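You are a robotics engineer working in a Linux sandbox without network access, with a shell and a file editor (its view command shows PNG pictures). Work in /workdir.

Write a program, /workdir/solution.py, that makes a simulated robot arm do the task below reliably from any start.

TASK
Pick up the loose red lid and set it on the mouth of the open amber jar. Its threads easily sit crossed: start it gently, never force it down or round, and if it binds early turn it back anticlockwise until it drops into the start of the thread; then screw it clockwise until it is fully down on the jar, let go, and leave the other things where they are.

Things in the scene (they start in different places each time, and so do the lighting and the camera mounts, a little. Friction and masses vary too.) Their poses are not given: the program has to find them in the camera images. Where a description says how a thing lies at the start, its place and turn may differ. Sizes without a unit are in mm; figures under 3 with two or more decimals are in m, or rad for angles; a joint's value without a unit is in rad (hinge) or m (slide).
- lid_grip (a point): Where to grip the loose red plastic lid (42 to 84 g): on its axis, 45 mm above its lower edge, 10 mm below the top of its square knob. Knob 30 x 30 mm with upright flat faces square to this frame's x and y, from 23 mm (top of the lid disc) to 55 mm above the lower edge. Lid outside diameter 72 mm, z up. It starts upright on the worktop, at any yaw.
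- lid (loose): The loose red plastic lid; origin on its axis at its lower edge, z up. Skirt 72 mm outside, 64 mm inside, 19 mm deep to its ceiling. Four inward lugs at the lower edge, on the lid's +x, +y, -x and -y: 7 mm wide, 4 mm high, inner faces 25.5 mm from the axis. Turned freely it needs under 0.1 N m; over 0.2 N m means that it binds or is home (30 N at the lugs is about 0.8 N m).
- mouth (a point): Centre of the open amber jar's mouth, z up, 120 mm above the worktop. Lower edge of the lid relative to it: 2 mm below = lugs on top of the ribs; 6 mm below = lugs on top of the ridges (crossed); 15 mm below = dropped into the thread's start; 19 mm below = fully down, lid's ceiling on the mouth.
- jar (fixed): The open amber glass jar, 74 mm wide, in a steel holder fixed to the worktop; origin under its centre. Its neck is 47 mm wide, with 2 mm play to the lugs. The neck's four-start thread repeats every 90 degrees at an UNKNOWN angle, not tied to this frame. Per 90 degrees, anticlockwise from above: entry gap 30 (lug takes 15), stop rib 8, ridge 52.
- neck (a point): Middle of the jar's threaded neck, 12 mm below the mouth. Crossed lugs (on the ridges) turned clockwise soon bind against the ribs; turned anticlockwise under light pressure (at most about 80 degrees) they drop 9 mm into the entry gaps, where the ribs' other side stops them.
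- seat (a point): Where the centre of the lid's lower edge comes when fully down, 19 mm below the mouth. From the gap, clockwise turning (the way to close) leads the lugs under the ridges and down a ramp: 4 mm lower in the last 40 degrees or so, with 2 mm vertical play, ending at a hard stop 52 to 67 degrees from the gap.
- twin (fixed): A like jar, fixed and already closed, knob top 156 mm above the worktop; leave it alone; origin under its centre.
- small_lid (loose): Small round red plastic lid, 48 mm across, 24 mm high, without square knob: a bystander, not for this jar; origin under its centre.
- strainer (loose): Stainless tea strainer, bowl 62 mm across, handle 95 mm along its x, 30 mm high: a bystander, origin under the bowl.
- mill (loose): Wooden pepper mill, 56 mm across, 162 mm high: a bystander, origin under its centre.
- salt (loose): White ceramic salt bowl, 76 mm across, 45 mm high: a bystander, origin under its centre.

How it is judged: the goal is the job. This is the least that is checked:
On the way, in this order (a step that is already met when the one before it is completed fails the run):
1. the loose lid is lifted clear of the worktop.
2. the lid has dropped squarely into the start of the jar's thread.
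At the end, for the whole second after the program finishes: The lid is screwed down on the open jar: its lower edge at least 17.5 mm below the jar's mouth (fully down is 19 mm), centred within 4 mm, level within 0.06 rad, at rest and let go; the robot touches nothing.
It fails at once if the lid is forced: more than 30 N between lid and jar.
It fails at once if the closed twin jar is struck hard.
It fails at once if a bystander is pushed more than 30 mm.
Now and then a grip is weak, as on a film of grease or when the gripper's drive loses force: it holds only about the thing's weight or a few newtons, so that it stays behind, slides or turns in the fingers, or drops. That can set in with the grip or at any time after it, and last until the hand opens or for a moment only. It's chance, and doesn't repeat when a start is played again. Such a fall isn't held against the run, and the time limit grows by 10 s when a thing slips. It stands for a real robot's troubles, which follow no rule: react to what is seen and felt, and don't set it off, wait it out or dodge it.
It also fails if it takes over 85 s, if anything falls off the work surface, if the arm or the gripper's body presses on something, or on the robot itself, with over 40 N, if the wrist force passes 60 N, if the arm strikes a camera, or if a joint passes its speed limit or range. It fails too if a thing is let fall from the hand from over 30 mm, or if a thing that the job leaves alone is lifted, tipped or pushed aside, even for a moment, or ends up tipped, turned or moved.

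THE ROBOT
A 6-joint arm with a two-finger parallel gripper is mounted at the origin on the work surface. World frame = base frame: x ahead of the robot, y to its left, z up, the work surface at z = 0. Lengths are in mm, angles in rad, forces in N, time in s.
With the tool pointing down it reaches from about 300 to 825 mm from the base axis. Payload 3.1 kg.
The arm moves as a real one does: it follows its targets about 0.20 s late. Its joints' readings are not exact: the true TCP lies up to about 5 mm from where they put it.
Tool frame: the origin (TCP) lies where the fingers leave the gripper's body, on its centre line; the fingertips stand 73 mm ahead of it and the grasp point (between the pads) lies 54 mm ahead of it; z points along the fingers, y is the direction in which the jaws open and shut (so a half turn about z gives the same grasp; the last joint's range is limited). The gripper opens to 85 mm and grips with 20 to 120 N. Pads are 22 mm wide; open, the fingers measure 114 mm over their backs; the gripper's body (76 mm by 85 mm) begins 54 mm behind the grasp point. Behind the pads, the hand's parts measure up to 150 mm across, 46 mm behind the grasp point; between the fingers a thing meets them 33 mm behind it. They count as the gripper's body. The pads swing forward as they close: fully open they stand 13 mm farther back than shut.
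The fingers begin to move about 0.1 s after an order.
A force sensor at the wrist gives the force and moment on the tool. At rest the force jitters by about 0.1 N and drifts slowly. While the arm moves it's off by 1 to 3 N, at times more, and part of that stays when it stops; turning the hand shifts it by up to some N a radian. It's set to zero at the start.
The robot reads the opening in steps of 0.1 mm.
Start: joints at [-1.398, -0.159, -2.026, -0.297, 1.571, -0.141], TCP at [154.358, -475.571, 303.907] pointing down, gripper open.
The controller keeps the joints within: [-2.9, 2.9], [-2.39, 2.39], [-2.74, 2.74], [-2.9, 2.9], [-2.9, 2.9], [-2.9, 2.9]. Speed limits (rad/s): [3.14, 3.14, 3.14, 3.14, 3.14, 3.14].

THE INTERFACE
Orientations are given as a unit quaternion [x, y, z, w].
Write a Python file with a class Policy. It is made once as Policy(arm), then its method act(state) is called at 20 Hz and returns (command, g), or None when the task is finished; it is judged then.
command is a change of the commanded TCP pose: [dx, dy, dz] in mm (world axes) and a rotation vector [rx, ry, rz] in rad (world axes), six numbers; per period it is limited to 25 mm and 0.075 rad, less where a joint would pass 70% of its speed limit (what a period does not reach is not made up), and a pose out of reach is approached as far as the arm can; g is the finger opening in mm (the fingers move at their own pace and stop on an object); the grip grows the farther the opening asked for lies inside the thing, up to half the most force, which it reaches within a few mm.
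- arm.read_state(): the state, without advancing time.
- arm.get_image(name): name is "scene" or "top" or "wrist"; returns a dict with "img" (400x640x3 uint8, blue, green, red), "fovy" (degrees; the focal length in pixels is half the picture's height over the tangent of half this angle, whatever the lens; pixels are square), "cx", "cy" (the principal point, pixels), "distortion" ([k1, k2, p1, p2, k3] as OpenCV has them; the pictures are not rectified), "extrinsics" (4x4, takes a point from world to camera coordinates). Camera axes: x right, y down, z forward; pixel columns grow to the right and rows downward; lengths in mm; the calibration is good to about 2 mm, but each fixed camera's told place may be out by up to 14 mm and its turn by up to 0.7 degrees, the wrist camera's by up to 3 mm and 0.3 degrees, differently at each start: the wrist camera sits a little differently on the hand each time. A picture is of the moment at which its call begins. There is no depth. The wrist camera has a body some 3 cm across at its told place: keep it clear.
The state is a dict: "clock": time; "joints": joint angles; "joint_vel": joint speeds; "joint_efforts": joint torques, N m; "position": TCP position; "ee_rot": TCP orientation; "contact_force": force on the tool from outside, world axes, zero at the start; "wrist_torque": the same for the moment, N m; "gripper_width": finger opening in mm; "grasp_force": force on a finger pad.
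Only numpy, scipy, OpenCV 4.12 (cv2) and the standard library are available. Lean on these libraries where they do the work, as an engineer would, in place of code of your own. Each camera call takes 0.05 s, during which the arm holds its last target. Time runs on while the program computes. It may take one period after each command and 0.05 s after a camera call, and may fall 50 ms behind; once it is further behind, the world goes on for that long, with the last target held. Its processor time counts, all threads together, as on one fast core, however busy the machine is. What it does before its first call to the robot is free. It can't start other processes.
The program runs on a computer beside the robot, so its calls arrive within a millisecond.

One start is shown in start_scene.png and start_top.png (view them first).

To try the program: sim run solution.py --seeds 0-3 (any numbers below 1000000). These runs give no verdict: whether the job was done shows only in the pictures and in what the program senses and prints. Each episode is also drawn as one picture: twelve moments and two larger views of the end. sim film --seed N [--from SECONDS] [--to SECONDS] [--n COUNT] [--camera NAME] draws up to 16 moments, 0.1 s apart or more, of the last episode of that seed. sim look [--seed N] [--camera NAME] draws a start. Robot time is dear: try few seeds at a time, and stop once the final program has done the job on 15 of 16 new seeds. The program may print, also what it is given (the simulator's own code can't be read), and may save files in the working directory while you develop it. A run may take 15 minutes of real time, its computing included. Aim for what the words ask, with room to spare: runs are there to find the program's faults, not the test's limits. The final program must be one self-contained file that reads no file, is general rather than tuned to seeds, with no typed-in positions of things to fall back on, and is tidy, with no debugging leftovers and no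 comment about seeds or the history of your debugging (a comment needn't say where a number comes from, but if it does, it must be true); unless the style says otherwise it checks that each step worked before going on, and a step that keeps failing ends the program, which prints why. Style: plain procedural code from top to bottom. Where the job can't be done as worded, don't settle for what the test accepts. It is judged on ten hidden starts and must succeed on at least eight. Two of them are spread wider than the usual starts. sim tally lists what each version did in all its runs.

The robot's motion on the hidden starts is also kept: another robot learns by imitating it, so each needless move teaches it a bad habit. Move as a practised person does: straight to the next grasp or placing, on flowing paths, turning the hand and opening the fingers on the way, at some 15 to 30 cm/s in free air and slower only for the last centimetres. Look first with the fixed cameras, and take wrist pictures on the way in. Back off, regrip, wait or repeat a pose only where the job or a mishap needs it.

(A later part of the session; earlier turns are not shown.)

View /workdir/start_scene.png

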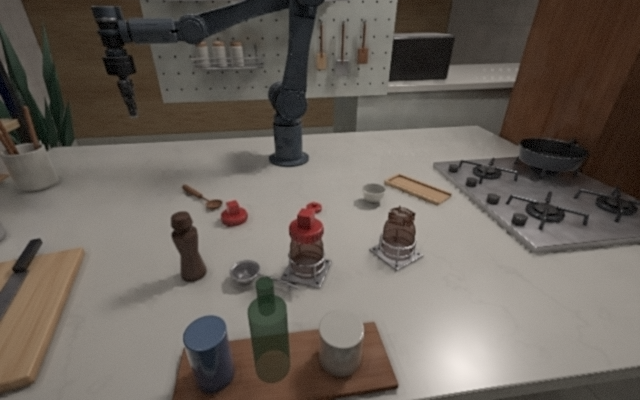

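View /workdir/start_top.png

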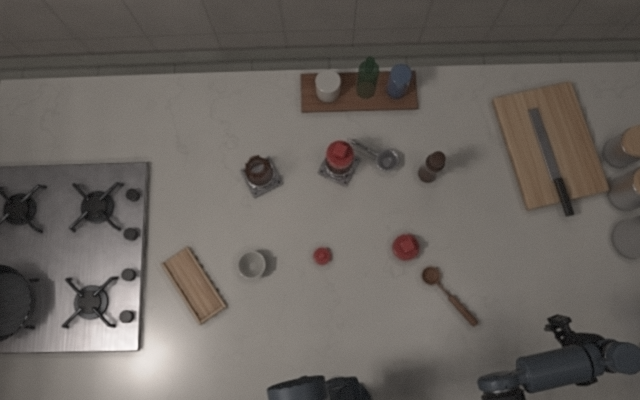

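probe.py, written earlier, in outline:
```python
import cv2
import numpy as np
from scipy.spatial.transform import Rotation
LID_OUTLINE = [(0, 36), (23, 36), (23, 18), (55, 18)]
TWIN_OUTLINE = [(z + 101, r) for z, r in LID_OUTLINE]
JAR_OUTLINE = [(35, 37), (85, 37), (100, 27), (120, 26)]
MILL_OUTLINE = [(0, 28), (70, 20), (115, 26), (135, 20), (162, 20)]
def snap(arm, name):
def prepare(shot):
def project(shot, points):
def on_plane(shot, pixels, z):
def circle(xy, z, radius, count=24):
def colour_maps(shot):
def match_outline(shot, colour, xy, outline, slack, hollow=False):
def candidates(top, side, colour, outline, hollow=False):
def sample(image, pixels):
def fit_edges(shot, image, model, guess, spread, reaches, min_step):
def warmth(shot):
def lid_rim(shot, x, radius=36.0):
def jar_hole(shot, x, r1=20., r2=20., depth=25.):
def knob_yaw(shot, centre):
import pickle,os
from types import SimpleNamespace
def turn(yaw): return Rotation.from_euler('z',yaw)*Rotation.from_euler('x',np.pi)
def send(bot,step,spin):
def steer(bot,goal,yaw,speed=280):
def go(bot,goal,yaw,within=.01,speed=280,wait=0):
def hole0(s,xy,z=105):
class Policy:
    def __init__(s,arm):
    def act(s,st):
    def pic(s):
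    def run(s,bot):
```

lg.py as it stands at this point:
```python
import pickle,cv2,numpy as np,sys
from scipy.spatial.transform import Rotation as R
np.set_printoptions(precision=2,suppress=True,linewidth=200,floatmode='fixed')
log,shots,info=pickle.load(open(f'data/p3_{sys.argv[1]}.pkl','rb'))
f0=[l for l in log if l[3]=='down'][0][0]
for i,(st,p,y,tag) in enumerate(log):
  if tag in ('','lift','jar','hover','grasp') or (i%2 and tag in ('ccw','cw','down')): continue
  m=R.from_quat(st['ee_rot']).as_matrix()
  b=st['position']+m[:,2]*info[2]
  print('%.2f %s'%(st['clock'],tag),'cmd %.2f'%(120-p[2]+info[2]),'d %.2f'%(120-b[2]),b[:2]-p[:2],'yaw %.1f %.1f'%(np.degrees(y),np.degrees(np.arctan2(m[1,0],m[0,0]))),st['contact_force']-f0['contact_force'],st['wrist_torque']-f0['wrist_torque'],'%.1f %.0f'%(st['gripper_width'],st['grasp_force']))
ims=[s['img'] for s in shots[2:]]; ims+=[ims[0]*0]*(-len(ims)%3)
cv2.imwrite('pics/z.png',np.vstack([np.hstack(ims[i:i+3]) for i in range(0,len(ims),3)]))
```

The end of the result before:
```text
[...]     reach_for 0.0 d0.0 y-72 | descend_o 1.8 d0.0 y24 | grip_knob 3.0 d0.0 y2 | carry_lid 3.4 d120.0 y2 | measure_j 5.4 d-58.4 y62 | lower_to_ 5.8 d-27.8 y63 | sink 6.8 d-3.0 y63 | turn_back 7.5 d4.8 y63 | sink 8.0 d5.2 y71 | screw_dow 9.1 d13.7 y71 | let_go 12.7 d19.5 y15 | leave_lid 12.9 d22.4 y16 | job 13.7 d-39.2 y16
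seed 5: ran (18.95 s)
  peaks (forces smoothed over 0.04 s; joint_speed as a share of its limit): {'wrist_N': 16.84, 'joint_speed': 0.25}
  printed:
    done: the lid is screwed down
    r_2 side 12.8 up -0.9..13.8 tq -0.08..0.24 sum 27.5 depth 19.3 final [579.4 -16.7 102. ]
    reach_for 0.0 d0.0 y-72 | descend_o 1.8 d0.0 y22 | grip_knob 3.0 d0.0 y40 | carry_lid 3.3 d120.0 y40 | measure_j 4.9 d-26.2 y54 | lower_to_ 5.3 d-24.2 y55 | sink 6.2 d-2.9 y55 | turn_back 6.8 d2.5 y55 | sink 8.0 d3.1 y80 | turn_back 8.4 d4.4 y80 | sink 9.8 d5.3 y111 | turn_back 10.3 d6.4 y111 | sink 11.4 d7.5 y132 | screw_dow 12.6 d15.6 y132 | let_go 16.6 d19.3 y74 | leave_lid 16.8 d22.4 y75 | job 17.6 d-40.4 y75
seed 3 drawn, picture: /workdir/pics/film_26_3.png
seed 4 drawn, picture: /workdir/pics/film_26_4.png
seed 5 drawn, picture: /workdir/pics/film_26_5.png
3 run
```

```bash
cd /workdir; cat > lg.py <<'E'
import pickle,cv2,numpy as np,sys
np.set_printoptions(precision=2,suppress=True,linewidth=200,floatmode='fixed',sign=' ')
log,SH,EV=pickle.load(open(f'data/r_{sys.argv[1]}.pkl','rb'))
t0,t1,n=float(sys.argv[2]),float(sys.argv[3]),int(sys.argv[4])
J=[e[2] for e in EV if e[0]=='see_jar' and e[2] is not None];j=np.mean(J,0) if J else np.zeros(2)
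for e in EV:
  if e[0]!='fit_edges' or len(sys.argv)>5: print(e)
for l in [l for l in log if t0<=l['st']['clock']<=t1][::n]:
  st=l['st']
  print('%.2f'%st['clock'],l['stack'][-1][:9],'cmd',l['pos']-np.r_[j,0],'lid',None if l['lid'] is None else l['lid']-np.r_[j,120],'yaw %.1f %.1f'%(np.degrees(l['yaw']),np.degrees(l['hy'])),l['f'] if l['f'] is not None else st['contact_force'],'%.1f %.0f'%(st['gripper_width'],st['grasp_force']))
ims=[cv2.putText(r['img'].copy(),'%.2f'%st['clock'],(5,20),0,.7,(0,255,255),2) for n,st,r in SH[2:]][:18]; ims+=[ims[0]*0]*(-len(ims)%3)
cv2.imwrite('pics/z.png',np.vstack([np.hstack(ims[i:i+3]) for i in range(0,len(ims),3)]))
E
python3 lg.py 2 5 13 2 x; python3 lg.py 1 0 0 1
```

View /workdir/pics/z.png

View /workdir/pics/film_26_5.png

```text
('fit_edges', 0.0, (array([-0.00, -0.28, -1.70]), np.float64(1.0)))
('fit_edges', 0.0, (array([ 2.52, -0.28, -1.70]), np.float64(1.0)))
('fit_edges', 0.0, (array([ 2.54, -0.32, -1.87]), np.float64(1.0)))
('fit_edges', 1.75, (array([ 575.96, -290.00,   22.30]), np.float64(1.0)))
('see_lid', 1.75, array([ 575.96, -290.00,    1.30]))
('see_knob_yaw', 1.75, np.float64(0.7330382858376184))
('fit_edges', 2.15, (array([ 577.04, -288.44,   22.18]), np.float64(1.0)))
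('see_lid', 2.15, array([ 577.04, -288.44,    1.18]))
('see_knob_yaw', 2.15, np.float64(0.6981317007977318))
('fit_edges', 3.3, (array([  -0.00,    0.00, -104.10]), np.float64(1.0)))
('see_knob_level', 3.3, np.float64(-104.10469839695908))
('fit_edges', 5.2, (array([581.56, -18.92, 120.94]), np.float64(0.9513888888888888)))
('see_jar', 5.2, array([581.56, -18.92]))
('fit_edges', 5.3, (array([581.45, -19.25, 121.18]), np.float64(0.9444444444444444)))
('see_jar', 5.3, array([581.45, -19.25]))
('fit_edges', 5.3, (array([  -0.00,    0.00, -104.10]), np.float64(1.0)))
('see_knob_level', 5.3, np.float64(-104.09557757710806))
('fit_edges', 5.7, (array([  -0.00,    0.00, -104.09]), np.float64(1.0)))
('see_knob_level', 5.7, np.float64(-104.09013635223043))
('fit_edges', 6.7, (array([  -0.00,    0.00, -104.06]), np.float64(1.0)))
('see_knob_level', 6.7, np.float64(-104.05606990518956))
('fit_edges', 8.3, (array([  -0.00,    0.00, -103.45]), np.float64(0.9473684210526315)))
('see_knob_level', 8.3, np.float64(-103.44668193181477))
('fit_edges', 10.25, (array([  -0.00,    0.00, -102.73]), np.float64(0.8947368421052632)))
('see_knob_level', 10.25, np.float64(-102.72872113205172))
('fit_edges', 12.45, (array([   0.00,   -0.00, -103.77]), np.float64(1.0)))
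('see_knob_level', 12.45, np.float64(-103.77000144446181))
('fit_edges', 16.55, (array([  -0.00,    0.00, -103.76]), np.float64(0.9473684210526315)))
('see_knob_level', 16.55, np.float64(-103.75584365175122))
('fit_edges', 17.6, (array([579.44, -16.74, 122.95]), np.float64(0.875)))
('see_lid', 17.6, array([579.44, -16.74, 101.95]))
5.00 measure_j cmd [-10.39 -66.86 247.59] lid [ -14.35 -108.47   26.28] yaw 55.2 55.0 [-1.66 -3.41 -1.22] 28.7 63
5.10 measure_j cmd [ -8.07 -53.05 247.59] lid [-13.80 -92.23  24.87] yaw 55.2 54.9 [-0.61 -3.47 -0.51] 28.7 63
5.20 measure_j cmd [ -5.74 -39.25 247.59] lid [-11.94 -76.54  23.98] yaw 55.2 55.0 [-0.24 -4.63 -0.55] 28.7 63
5.40 lower_to_ cmd [ -2.30 -15.70 238.91] lid [ -7.30 -48.56  24.49] yaw 55.2 55.2 [-0.58 -4.02 -0.91] 28.7 63
5.50 lower_to_ cmd [ -0.75  -5.13 233.55] lid [ -5.08 -39.65  25.20] yaw 55.2 55.0 [-1.12 -4.61 -0.22] 28.7 63
5.60 lower_to_ cmd [ -0.01  -0.02 231.12] lid [ -2.87 -29.25  21.82] yaw 55.2 54.7 [ 0.23 -5.18 -0.64] 28.7 63
5.70 lower_to_ cmd [ -0.01  -0.02 228.09] lid [ -1.41 -12.98  15.62] yaw 55.2 55.1 [-0.56 -4.88 -0.66] 28.7 63
5.85 lower_to_ cmd [ -0.01  -0.02 225.83] lid [-0.12  0.27  9.74] yaw 55.2 55.5 [-0.30 -5.37  0.14] 28.7 63
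5.95 lower_to_ cmd [ -0.01  -0.02 224.63] lid [ 0.07 -0.03  6.86] yaw 55.2 55.3 [-0.95 -4.88 -0.31] 28.7 63
6.05 lower_to_ cmd [ -0.01  -0.02 223.43] lid [ 0.04  0.22  4.49] yaw 55.2 55.3 [-0.43 -4.81 -0.52] 28.7 63
6.15 sink cmd [ -0.01  -0.02 222.23] lid [ 0.05 -0.02  2.86] yaw 55.2 55.2 [-0.03  0.27 -0.06  0.01] 28.7 63
6.25 sink cmd [ -0.01  -0.02 221.03] lid [ 0.05 -0.07  1.47] yaw 55.2 55.2 [ 0.02  0.21 -0.12 -0.00] 28.7 63
6.35 sink cmd [ -0.01  -0.02 219.83] lid [ 0.04 -0.07  0.19] yaw 55.2 55.2 [ 0.12  0.06 -0.15 -0.00] 28.7 63
6.45 sink cmd [ -0.01  -0.02 218.63] lid [ 0.03 -0.07 -1.05] yaw 55.2 55.2 [ 0.03  0.21 -0.19 -0.01] 28.7 63
6.55 sink cmd [ -0.01  -0.02 217.43] lid [ 0.01 -0.03 -2.28] yaw 55.2 55.2 [ 0.02  0.14 -0.09  0.00] 28.7 63
6.65 sink cmd [ -0.01  -0.02 219.03] lid [ 0.69 -0.11 -2.47] yaw 55.2 55.2 [-0.21  0.31  4.17  0.00] 28.7 63
6.80 turn_back cmd [ -0.01  -0.02 219.03] lid [ 1.22 -0.17 -2.50] yaw 56.5 55.2 [-0.91  0.21  6.99  0.00] 28.7 64
6.90 turn_back cmd [ -0.01  -0.02 219.03] lid [ 1.21 -0.16 -2.51] yaw 59.0 55.2 [-0.85  0.24  6.95 -0.01] 28.7 64
7.00 turn_back cmd [ -0.01  -0.02 219.03] lid [ 1.25 -0.10 -2.50] yaw 61.5 56.3 [ 0.19  0.48  6.47 -0.02] 28.7 64
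7.10 turn_back cmd [ -0.01  -0.02 219.03] lid [ 1.25 -0.11 -2.48] yaw 64.0 58.1 [-0.28  0.25  6.51 -0.01] 28.7 64
7.20 turn_back cmd [ -0.01  -0.02 219.03] lid [ 1.25 -0.12 -2.48] yaw 66.5 60.4 [-0.45  0.69  6.64 -0.02] 28.7 64
7.30 turn_back cmd [ -0.01  -0.02 219.03] lid [ 1.23 -0.10 -2.51] yaw 69.0 62.8 [-0.18  0.30  6.39 -0.02] 28.7 64
7.40 turn_back cmd [ -0.01  -0.02 219.03] lid [ 1.22 -0.14 -2.54] yaw 71.5 65.2 [ 0.21 -0.49  6.01 -0.02] 28.7 64
7.50 turn_back cmd [ -0.01  -0.02 219.03] lid [ 1.19 -0.15 -2.60] yaw 74.0 67.7 [ 0.84 -0.04  5.04 -0.02] 28.7 64
7.60 turn_back cmd [ -0.01  -0.02 219.03] lid [ 1.16 -0.09 -2.64] yaw 76.5 70.2 [-0.02  0.09  4.61 -0.01] 28.7 64
7.70 turn_back cmd [ -0.01  -0.02 219.03] lid [ 1.14 -0.11 -2.67] yaw 79.0 72.7 [ 0.06 -0.16  4.45 -0.00] 28.7 64
7.80 turn_back cmd [ -0.01  -0.02 219.03] lid [ 1.08 -0.13 -2.77] yaw 81.5 75.2 [ 0.11  0.20  3.91 -0.02] 28.7 63
7.90 stop_turn cmd [ -0.01  -0.02 219.03] lid [ 0.76 -0.16 -3.26] yaw 78.4 77.7 [ 0.49  0.69  0.03 -0.00] 28.7 63
8.00 sink cmd [ -0.01  -0.02 218.43] lid [ 0.83 -0.14 -3.13] yaw 79.7 79.6 [ 0.12  0.48  0.20  0.00] 28.7 63
8.10 sink cmd [ -0.01  -0.02 217.23] lid [ 0.77 -0.15 -3.22] yaw 79.7 79.7 [-0.12  0.42  0.13  0.01] 28.7 63
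8.20 sink cmd [ -0.01  -0.02 216.03] lid [ 0.39 -0.12 -3.76] yaw 79.7 79.7 [-0.13  0.23  0.15 -0.01] 28.7 63
8.30 sink cmd [ -0.01  -0.02 218.23] lid [ 0.31 -0.09 -4.24] yaw 79.7 79.7 [-0.28 -0.17  5.24  0.01] 28.7 63
8.45 turn_back cmd [ -0.01  -0.02 218.23] lid [ 0.29 -0.10 -4.36] yaw 82.2 79.7 [ 0.09 -0.10  5.25 -0.00] 28.7 64
8.55 turn_back cmd [ -0.01  -0.02 218.23] lid [ 0.33 -0.08 -4.32] yaw 84.7 80.3 [ 0.97  0.18  4.77 -0.02] 28.7 64
8.65 turn_back cmd [ -0.01  -0.02 218.23] lid [ 0.32 -0.02 -4.35] yaw 87.2 81.9 [ 0.93  0.35  4.77 -0.01] 28.7 64
8.75 turn_back cmd [ -0.01  -0.02 218.23] lid [ 0.31  0.00 -4.37] yaw 89.7 84.0 [ 1.22  0.10  4.67 -0.00] 28.7 64
8.85 turn_back cmd [ -0.01  -0.02 218.23] lid [ 0.31  0.03 -4.37] yaw 92.2 86.3 [ 1.02  0.21  4.69 -0.03] 28.7 64
8.95 turn_back cmd [ -0.01  -0.02 218.23] lid [ 0.33  0.05 -4.34] yaw 94.7 88.8 [ 0.95  0.79  4.93 -0.02] 28.7 64
9.05 turn_back cmd [ -0.01  -0.02 218.23] lid [ 0.34  0.08 -4.33] yaw 97.2 91.2 [ 0.88  0.61  5.13 -0.01] 28.7 64
9.15 turn_back cmd [ -0.01  -0.02 218.23] lid [ 0.35  0.10 -4.32] yaw 99.7 93.7 [ 0.93  0.67  5.46 -0.04] 28.7 64
9.25 turn_back cmd [ -0.01  -0.02 218.23] lid [ 0.35  0.13 -4.30] yaw 102.2 96.2 [ 0.69  0.56  5.32 -0.01] 28.7 64
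9.35 turn_back cmd [ -0.01  -0.02 218.23] lid [ 0.37  0.10 -4.28] yaw 104.7 98.7 [ 1.29  0.89  5.48 -0.04] 28.7 64
9.45 turn_back cmd [ -0.01  -0.02 218.23] lid [ 0.38  0.08 -4.27] yaw 107.2 101.2 [ 0.59  0.58  5.41 -0.04] 28.7 64
9.55 turn_back cmd [ -0.01  -0.02 218.23] lid [ 0.38  0.09 -4.27] yaw 109.7 103.7 [ 0.89  0.52  5.50 -0.03] 28.7 64
9.65 turn_back cmd [ -0.01  -0.02 218.23] lid [ 0.35  0.24 -4.31] yaw 112.2 106.2 [ 0.64  0.64  5.89 -0.04] 28.7 64
9.75 stop_turn cmd [ -0.01  -0.02 218.23] lid [ 0.16  0.72 -4.57] yaw 109.2 108.8 [ 0.12  0.97  0.85 -0.01] 28.7 63
9.85 sink cmd [ -0.01  -0.02 217.63] lid [-0.35  1.02 -5.29] yaw 110.8 110.6 [ 0.24  0.37  0.60 -0.00] 28.7 63
9.95 sink cmd [ -0.01  -0.02 216.43] lid [-0.53  0.98 -5.54] yaw 110.8 110.7 [-0.24  0.05 -0.30 -0.01] 28.7 63
10.05 sink cmd [ -0.01  -0.02 215.23] lid [-0.52  1.03 -5.60] yaw 110.8 110.8 [-0.25  0.12 -0.03 -0.01] 28.7 63
10.15 sink cmd [ -0.01  -0.02 214.03] lid [-0.66  1.07 -6.40] yaw 110.8 110.9 [-0.15  0.26  1.05 -0.02] 28.7 63
10.25 sink cmd [ -0.01  -0.02 216.23] lid [ 0.06  1.02 -6.47] yaw 110.8 110.9 [-1.42  0.56  4.62  0.01] 28.7 64
10.40 turn_back cmd [ -0.01  -0.02 216.23] lid [ 0.30  1.16 -6.44] yaw 113.3 110.9 [-1.04  0.29  4.61  0.01] 28.7 64
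10.50 turn_back cmd [ -0.01  -0.02 216.23] lid [ 0.34  1.29 -6.42] yaw 115.8 111.5 [ 0.01  1.03  4.19 -0.04] 28.7 64
10.60 turn_back cmd [ -0.01  -0.02 216.23] lid [ 0.34  1.52 -6.43] yaw 118.3 113.1 [-0.09  1.13  4.06 -0.05] 28.7 64
10.70 turn_back cmd [ -0.01  -0.02 216.23] lid [ 0.30  1.56 -6.47] yaw 120.8 115.2 [-1.51  1.29  4.62 -0.04] 28.7 64
10.80 turn_back cmd [ -0.02  -0.00 216.23] lid [ 0.28  1.63 -6.49] yaw 123.3 117.6 [-1.58  2.03  4.94 -0.05] 28.7 64
10.90 turn_back cmd [ -0.08   0.05 216.23] lid [ 0.25  1.73 -6.53] yaw 125.8 120.0 [-3.11  2.43  5.34 -0.08] 28.7 64
11.00 turn_back cmd [ -0.16   0.12 216.23] lid [ 0.22  1.78 -6.55] yaw 128.3 122.5 [-3.10  2.81  5.48 -0.06] 28.7 64
11.10 turn_back cmd [ -0.24   0.20 216.23] lid [ 0.18  1.78 -6.61] yaw 130.8 125.0 [-3.18  2.90  4.83 -0.06] 28.7 64
11.20 turn_back cmd [ -0.30   0.25 216.23] lid [ 0.10  1.72 -6.75] yaw 133.3 127.5 [-2.51  2.27  3.40 -0.07] 28.7 64
11.30 stop_turn cmd [ -0.31   0.26 216.23] lid [-0.48  1.39 -7.57] yaw 130.3 129.9 [-0.28  0.59 -0.63 -0.04] 28.7 63
11.40 sink cmd [ -0.31   0.26 215.63] lid [-0.54  1.41 -7.54] yaw 131.9 131.7 [-0.18  0.48 -0.08 -0.05] 28.7 63
11.50 sink cmd [ -0.31   0.26 214.43] lid [-0.52  1.41 -7.52] yaw 131.9 131.9 [-0.27  0.39  0.06 -0.04] 28.7 63
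11.60 sink cmd [ -0.31   0.26 213.23] lid [-0.59  1.13 -7.61] yaw 131.9 131.9 [-0.81  1.15  0.04 -0.04] 28.7 63
11.70 sink cmd [ -0.31   0.26 212.03] lid [-1.01  0.79 -8.22] yaw 131.9 132.0 [-0.75  0.54  0.21 -0.04] 28.7 63
11.80 sink cmd [ -0.31   0.26 210.83] lid [-0.83  0.83 -9.09] yaw 131.9 132.0 [-1.63  1.33  0.43 -0.05] 28.7 63
11.90 sink cmd [ -0.32   0.28 209.63] lid [ -0.75   0.85 -10.30] yaw 131.9 132.0 [-1.81  1.75  0.50 -0.04] 28.7 63
12.00 sink cmd [ -0.36   0.32 208.43] lid [ -0.68   0.87 -11.53] yaw 131.9 132.0 [-2.09  2.42  0.62 -0.03] 28.7 63
12.10 sink cmd [ -0.41   0.38 207.23] lid [ -0.62   0.88 -12.75] yaw 131.9 132.0 [-2.37  2.99  0.82 -0.05] 28.7 63
12.20 sink cmd [ -0.48   0.46 206.03] lid [ -0.59   0.89 -13.92] yaw 131.9 132.0 [-2.62  3.03  0.98 -0.05] 28.7 63
12.30 sink cmd [ -0.56   0.55 204.83] lid [ -0.59   0.87 -15.11] yaw 131.9 132.0 [-3.18  3.45  0.87 -0.03] 28.7 63
12.40 sink cmd [ -0.65   0.62 206.43] lid [ -0.27   0.89 -15.50] yaw 131.9 132.0 [-8.51  3.99  7.76 -0.01] 28.7 64
12.55 screw_dow cmd [ -0.79   0.67 206.44] lid [ -0.06   0.93 -15.55] yaw 130.2 132.0 [-11.77   4.92  11.38  -0.03] 28.7 64
12.65 screw_dow cmd [ -1.07   0.79 206.47] lid [ -0.05   0.94 -15.54] yaw 126.7 132.0 [-11.78   4.95  11.48   0.01] 28.7 64
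12.75 screw_dow cmd [ -1.34   0.92 206.48] lid [ -0.03   0.97 -15.54] yaw 123.2 130.6 [-11.04   5.26  11.20   0.08] 28.7 64
12.85 screw_dow cmd [ -1.61   1.04 206.51] lid [ -0.05   0.94 -15.55] yaw 119.7 128.0 [-11.54   5.02  11.58   0.08] 28.7 64
12.95 screw_dow cmd [ -1.89   1.16 206.61] lid [ -0.13   0.88 -15.57] yaw 116.2 124.8 [-10.18   4.16  13.05   0.08] 28.7 65
('see_lid', 1.8, array([ 568.43, -217.79,    1.97]))
('see_knob_yaw', 1.8, np.float64(0.06981317007977318))
('see_lid', 2.2, array([ 570.05, -216.91,    1.24]))
('see_knob_yaw', 2.2, np.float64(0.03490658503988659))
('see_knob_level', 3.35, np.float64(-107.97415378895562))
('see_jar', 5.7, array([ 612.49,  182.02]))
('see_jar', 5.8, array([ 612.58,  182.12]))
('see_knob_level', 5.8, np.float64(-106.15670247682732))
('see_knob_level', 6.15, np.float64(-107.37407781767325))
('see_knob_level', 7.35, np.float64(-107.461317570151))
('see_knob_level', 8.95, np.float64(-107.49777316088714))
('see_knob_level', 12.7, np.float64(-108.00829689285425))
('see_lid', 13.7, array([ 613.26,  183.08,  100.95]))
0.00 reach_for cmd [-456.29 -656.42  303.19] lid None yaw -71.2 -72.0 [ 0.00  0.00  0.00] 85.4 0
```

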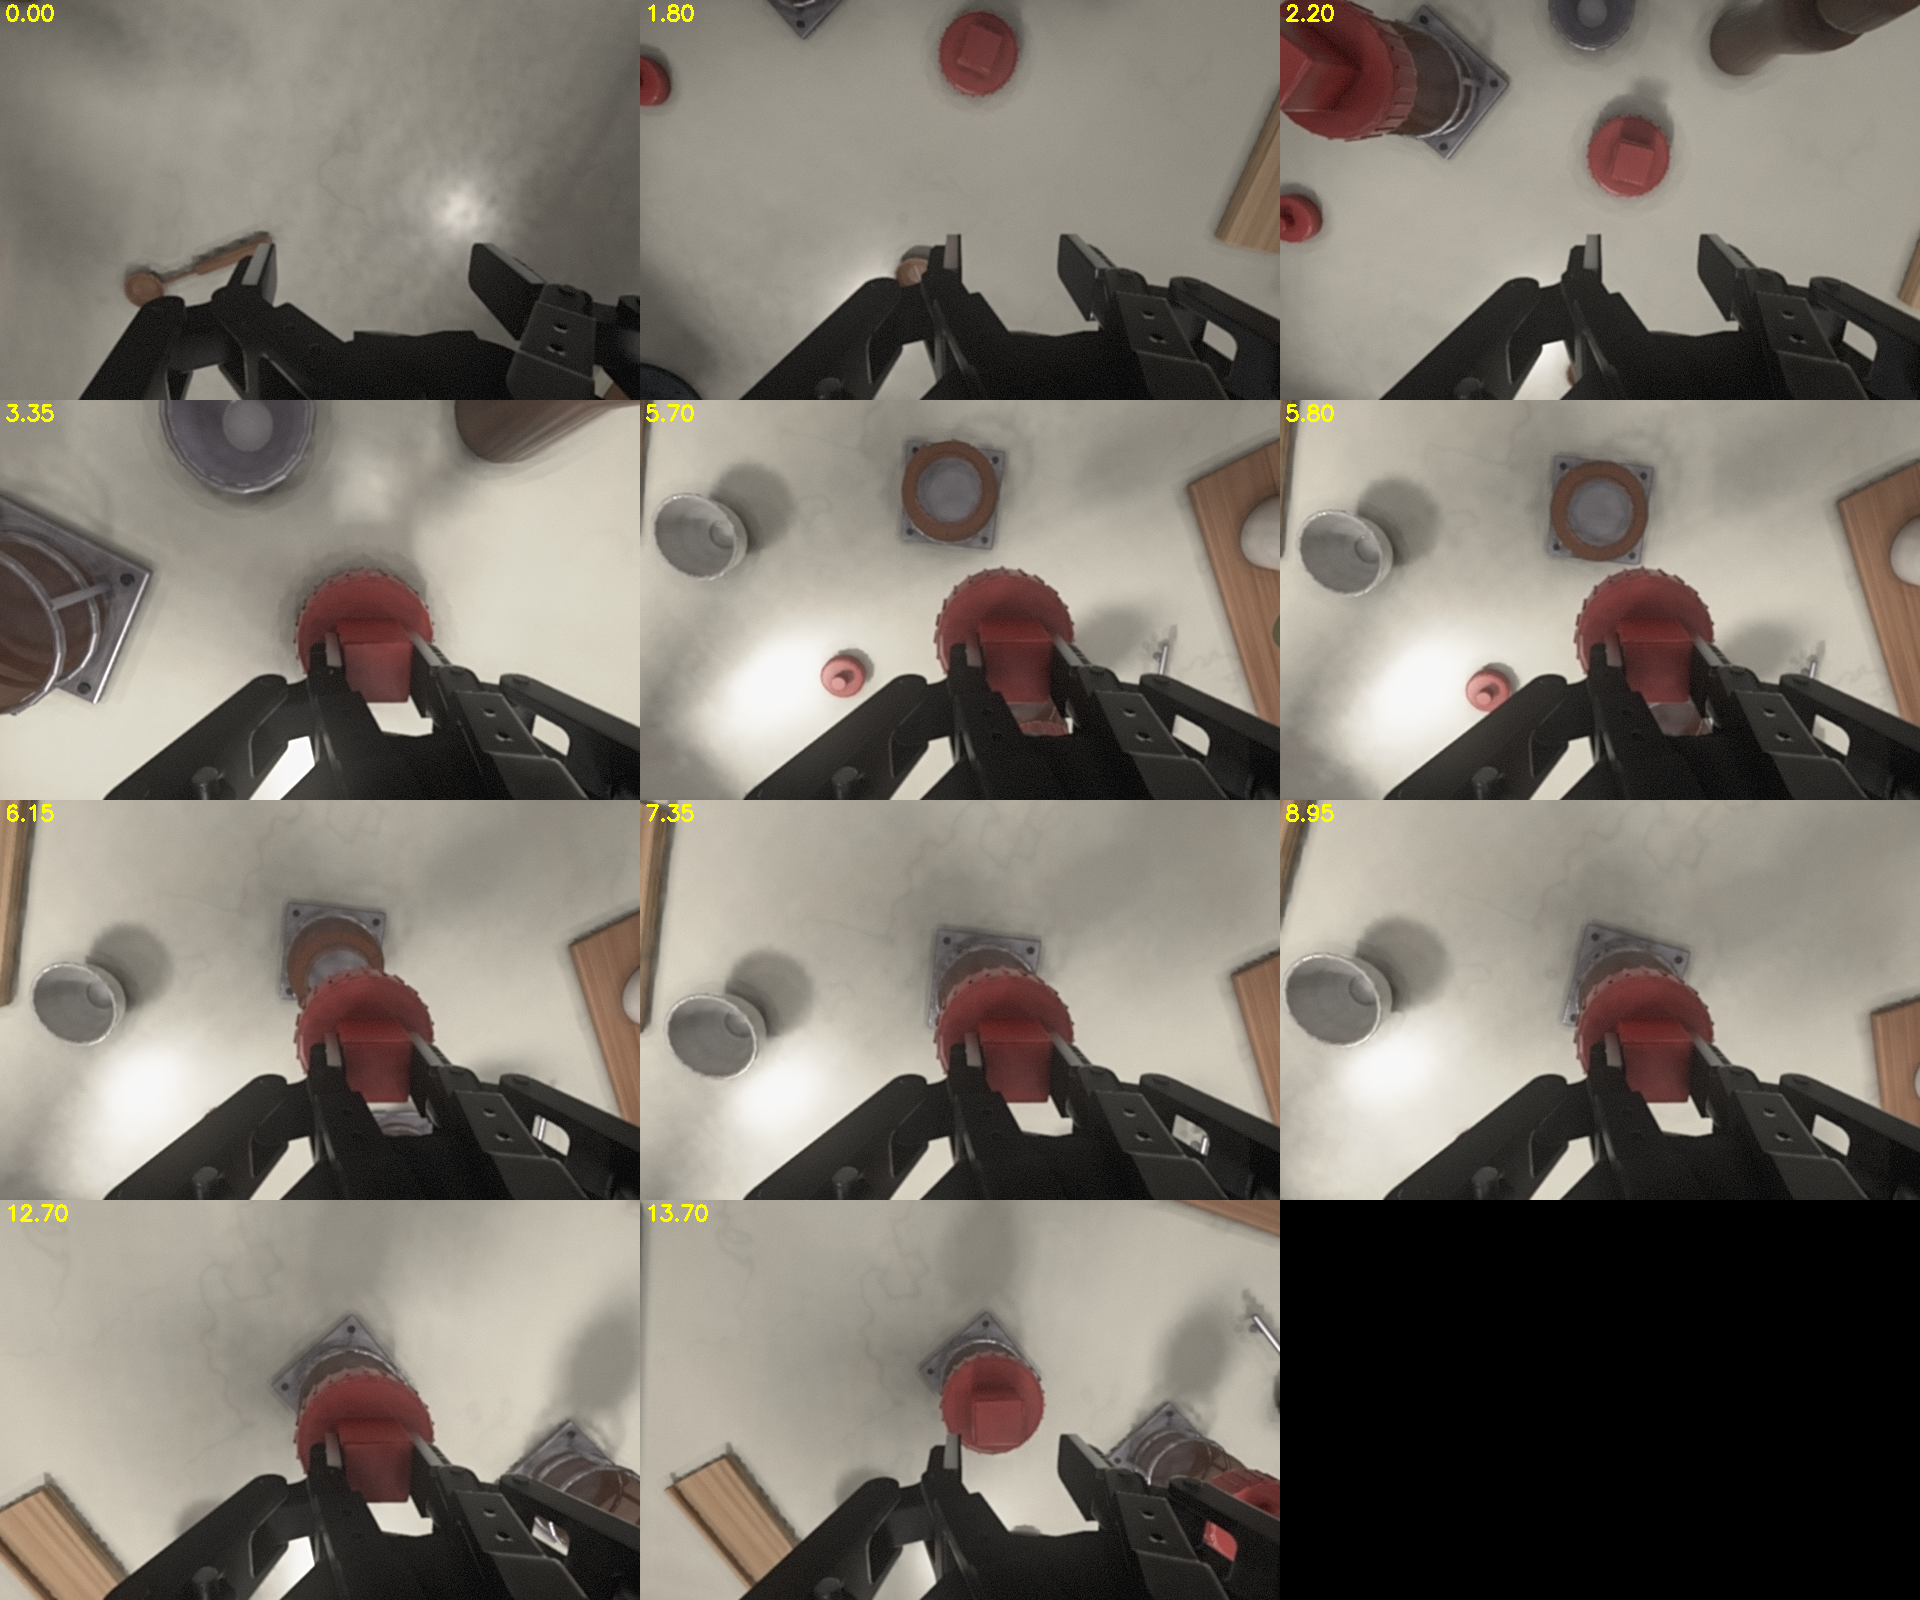

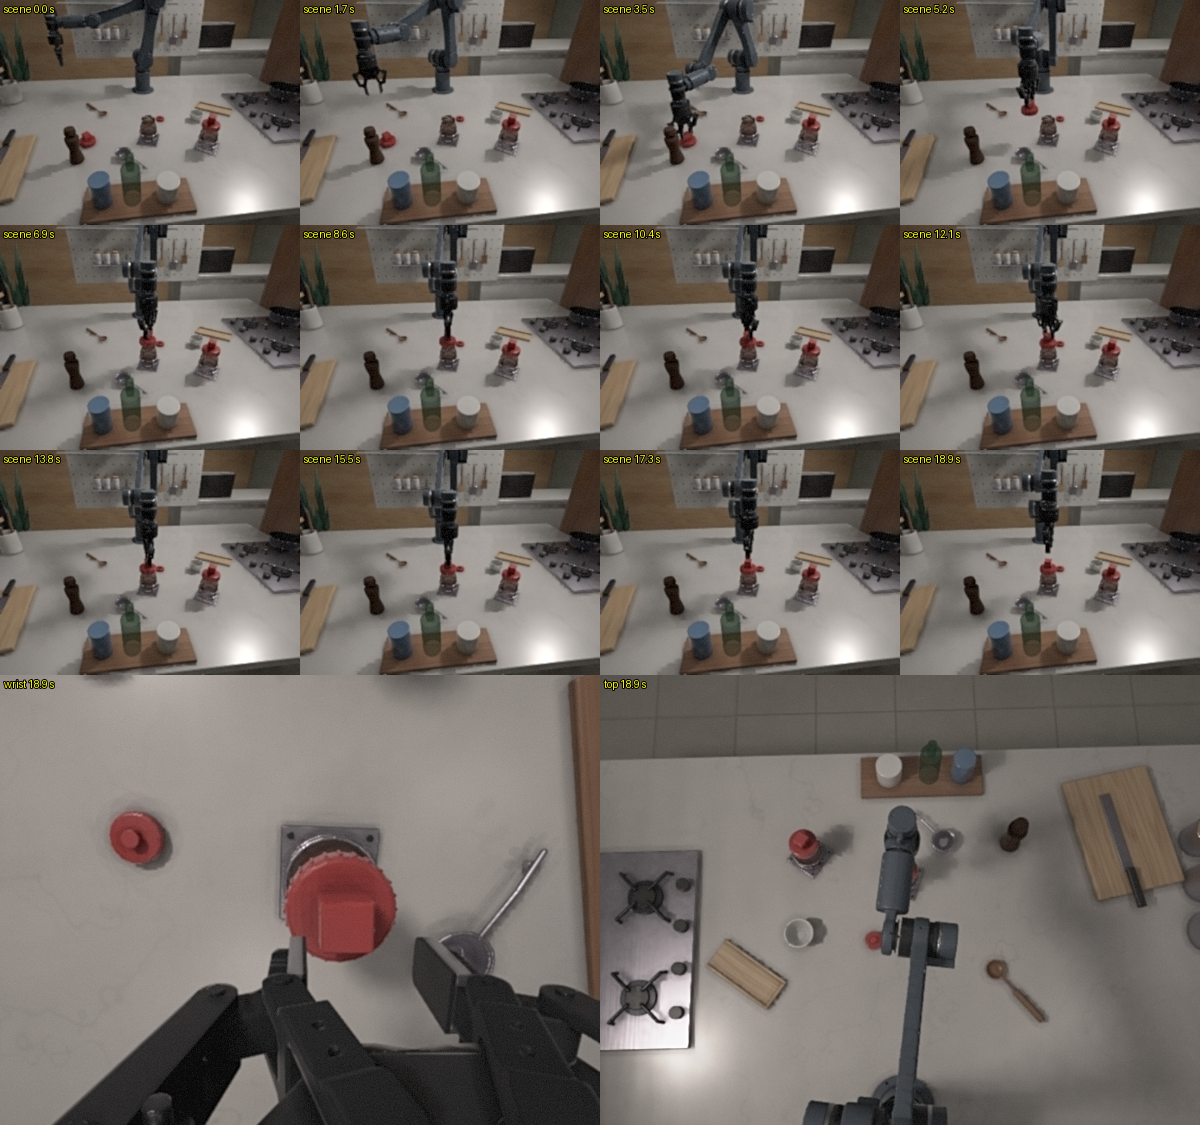

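```bash
cd /workdir; cat > inj1.py <<'E'
_cj=close_jar
def probe(bot,scene,tag):
    c=bot.pos.copy();out=[]
    for ax in (0,1):
        d=unit(bot.yaw+ax*QUARTER);r=[]
        for sg in (1,-1):
            for i in range(60):
                side,up,_=feel(bot)
                if -side@d*sg>2.5: break
                yield command(bot,np.r_[d*sg*.2,0])
            r.append(((lid_position(bot)[:2]-scene.jar)@d,lid_depth(bot),up))
            yield command(bot,np.r_[-d*sg*1.5,0])
            for i in range(5): yield command(bot)
        out.append(np.round(r,1).tolist())
        mid=(r[0][0]+r[1][0])/2
        yield command(bot,np.r_[d*(mid-(bot.pos[:2]-scene.jar)@d),0])
        for i in range(6): yield command(bot)
    print(tag,'yaw %.0f'%np.degrees(bot.yaw),'x',out[0],'y',out[1])
def close_jar(bot,scene):
    z=MOUTH_Z+bot.hang-2.0
    for i in range(14): yield steer(bot,bot.pos,z,bot.yaw,upright=12)
    yield from probe(bot,scene,'neck')
    y=bot.yaw-QUARTER
    for i in range(40): yield steer(bot,scene.jar,z,y)
    yield from probe(bot,scene,'neck')
    yield from find_thread(bot)
    yield command(bot,(0,0,3))
    yield from probe(bot,scene,'gap')
    raise Failure('probe')
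E
cat solution.py dbg.py inj1.py > t.py; sim run t.py --seeds 5-7 | grep -v reach_for
```

```text
seed 5: ran (75.7 s, 0.05 s of it while the program computed)
  peaks (forces smoothed over 0.04 s; joint_speed as a share of its limit): {'wrist_N': 18.78, 'joint_speed': 0.56}
  printed:
    trying again: the lid has left the fingers
    trying again: the lid is jammed
    neck yaw -36 x [[5.8, 2.0, 10.4], [-0.8, 1.9, 9.4]] y [[5.4, 2.1, 9.1], [2.8, 2.0, 9.3]]
    trying again: the lid is jammed
    neck yaw -44 x [[2.2, 3.2, -0.2], [-6.0, 2.1, 0.2]] y [[11.2, 2.0, 0.2], [-0.6, 1.8, 1.8]]
    neck yaw -134 x [[4.4, 1.8, 5.2], [-7.2, 2.1, 0.3]] y [[11.2, 2.0, 0.3], [-0.6, 1.8, 1.4]]
    trying again: the lid doesn't drop into the thread
    trying again: the lid has gone out of sight
    giving up: the lid is still not on after 5 tries
    r_5 side 11.5 up -2.4..17.3 tq -0.25..6.95 sum 270.9 depth 9.2 final None
seed 6: ran (49.85 s)
  peaks (forces smoothed over 0.04 s; joint_speed as a share of its limit): {'wrist_N': 10.71, 'joint_speed': 0.41}
  printed:
    neck yaw 71 x [[7.7, 2.0, -0.1], [-1.6, 1.9, -0.2]] y [[4.5, 2.1, -0.6], [-4.9, 2.2, 0.1]]
    neck yaw -19 x [[7.8, 2.3, 0.3], [-1.7, 2.0, -0.2]] y [[4.5, 2.2, 0.4], [-4.7, 2.0, -0.1]]
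    gap yaw 60 x [[3.9, 15.0, -0.3], [1.3, 14.0, -0.7]] y [[1.2, 13.0, -1.0], [-1.8, 13.6, 0.5]]
    giving up: probe
    r_3 side 6.7 up -1.1..9.5 tq -0.03..0.22 sum 17.3 depth 14.1 final [530.7 -80.1   1.6]
seed 7: ran (47.5 s)
  peaks (forces smoothed over 0.04 s; joint_speed as a share of its limit): {'wrist_N': 10.61, 'joint_speed': 0.48}
  printed:
    trying again: the lid has left the fingers
    neck yaw 54 x [[5.7, 2.2, 0.4], [-3.5, 2.0, -0.1]] y [[4.8, 1.5, -0.6], [-4.6, 2.3, 0.2]]
    neck yaw -36 x [[5.3, 2.6, 0.9], [-4.1, 2.0, 0.1]] y [[4.6, 2.2, 0.4], [-4.7, 1.9, 0.1]]
    gap yaw -13 x [[2.8, 13.6, 0.5], [-1.7, 12.1, -0.6]] y [[2.1, 12.9, -0.7], [-2.1, 12.4, -0.4]]
    giving up: probe
    r_4 side 7.5 up -1.2..11.3 tq -0.08..0.03 sum 15.2 depth 12.3 final [ 407.5 -145.3    1.5]
seed 5 drawn, picture: /workdir/pics/film_29_5.png
seed 6 drawn, picture: /workdir/pics/film_29_6.png
seed 7 drawn, picture: /workdir/pics/film_29_7.png
3 run
```

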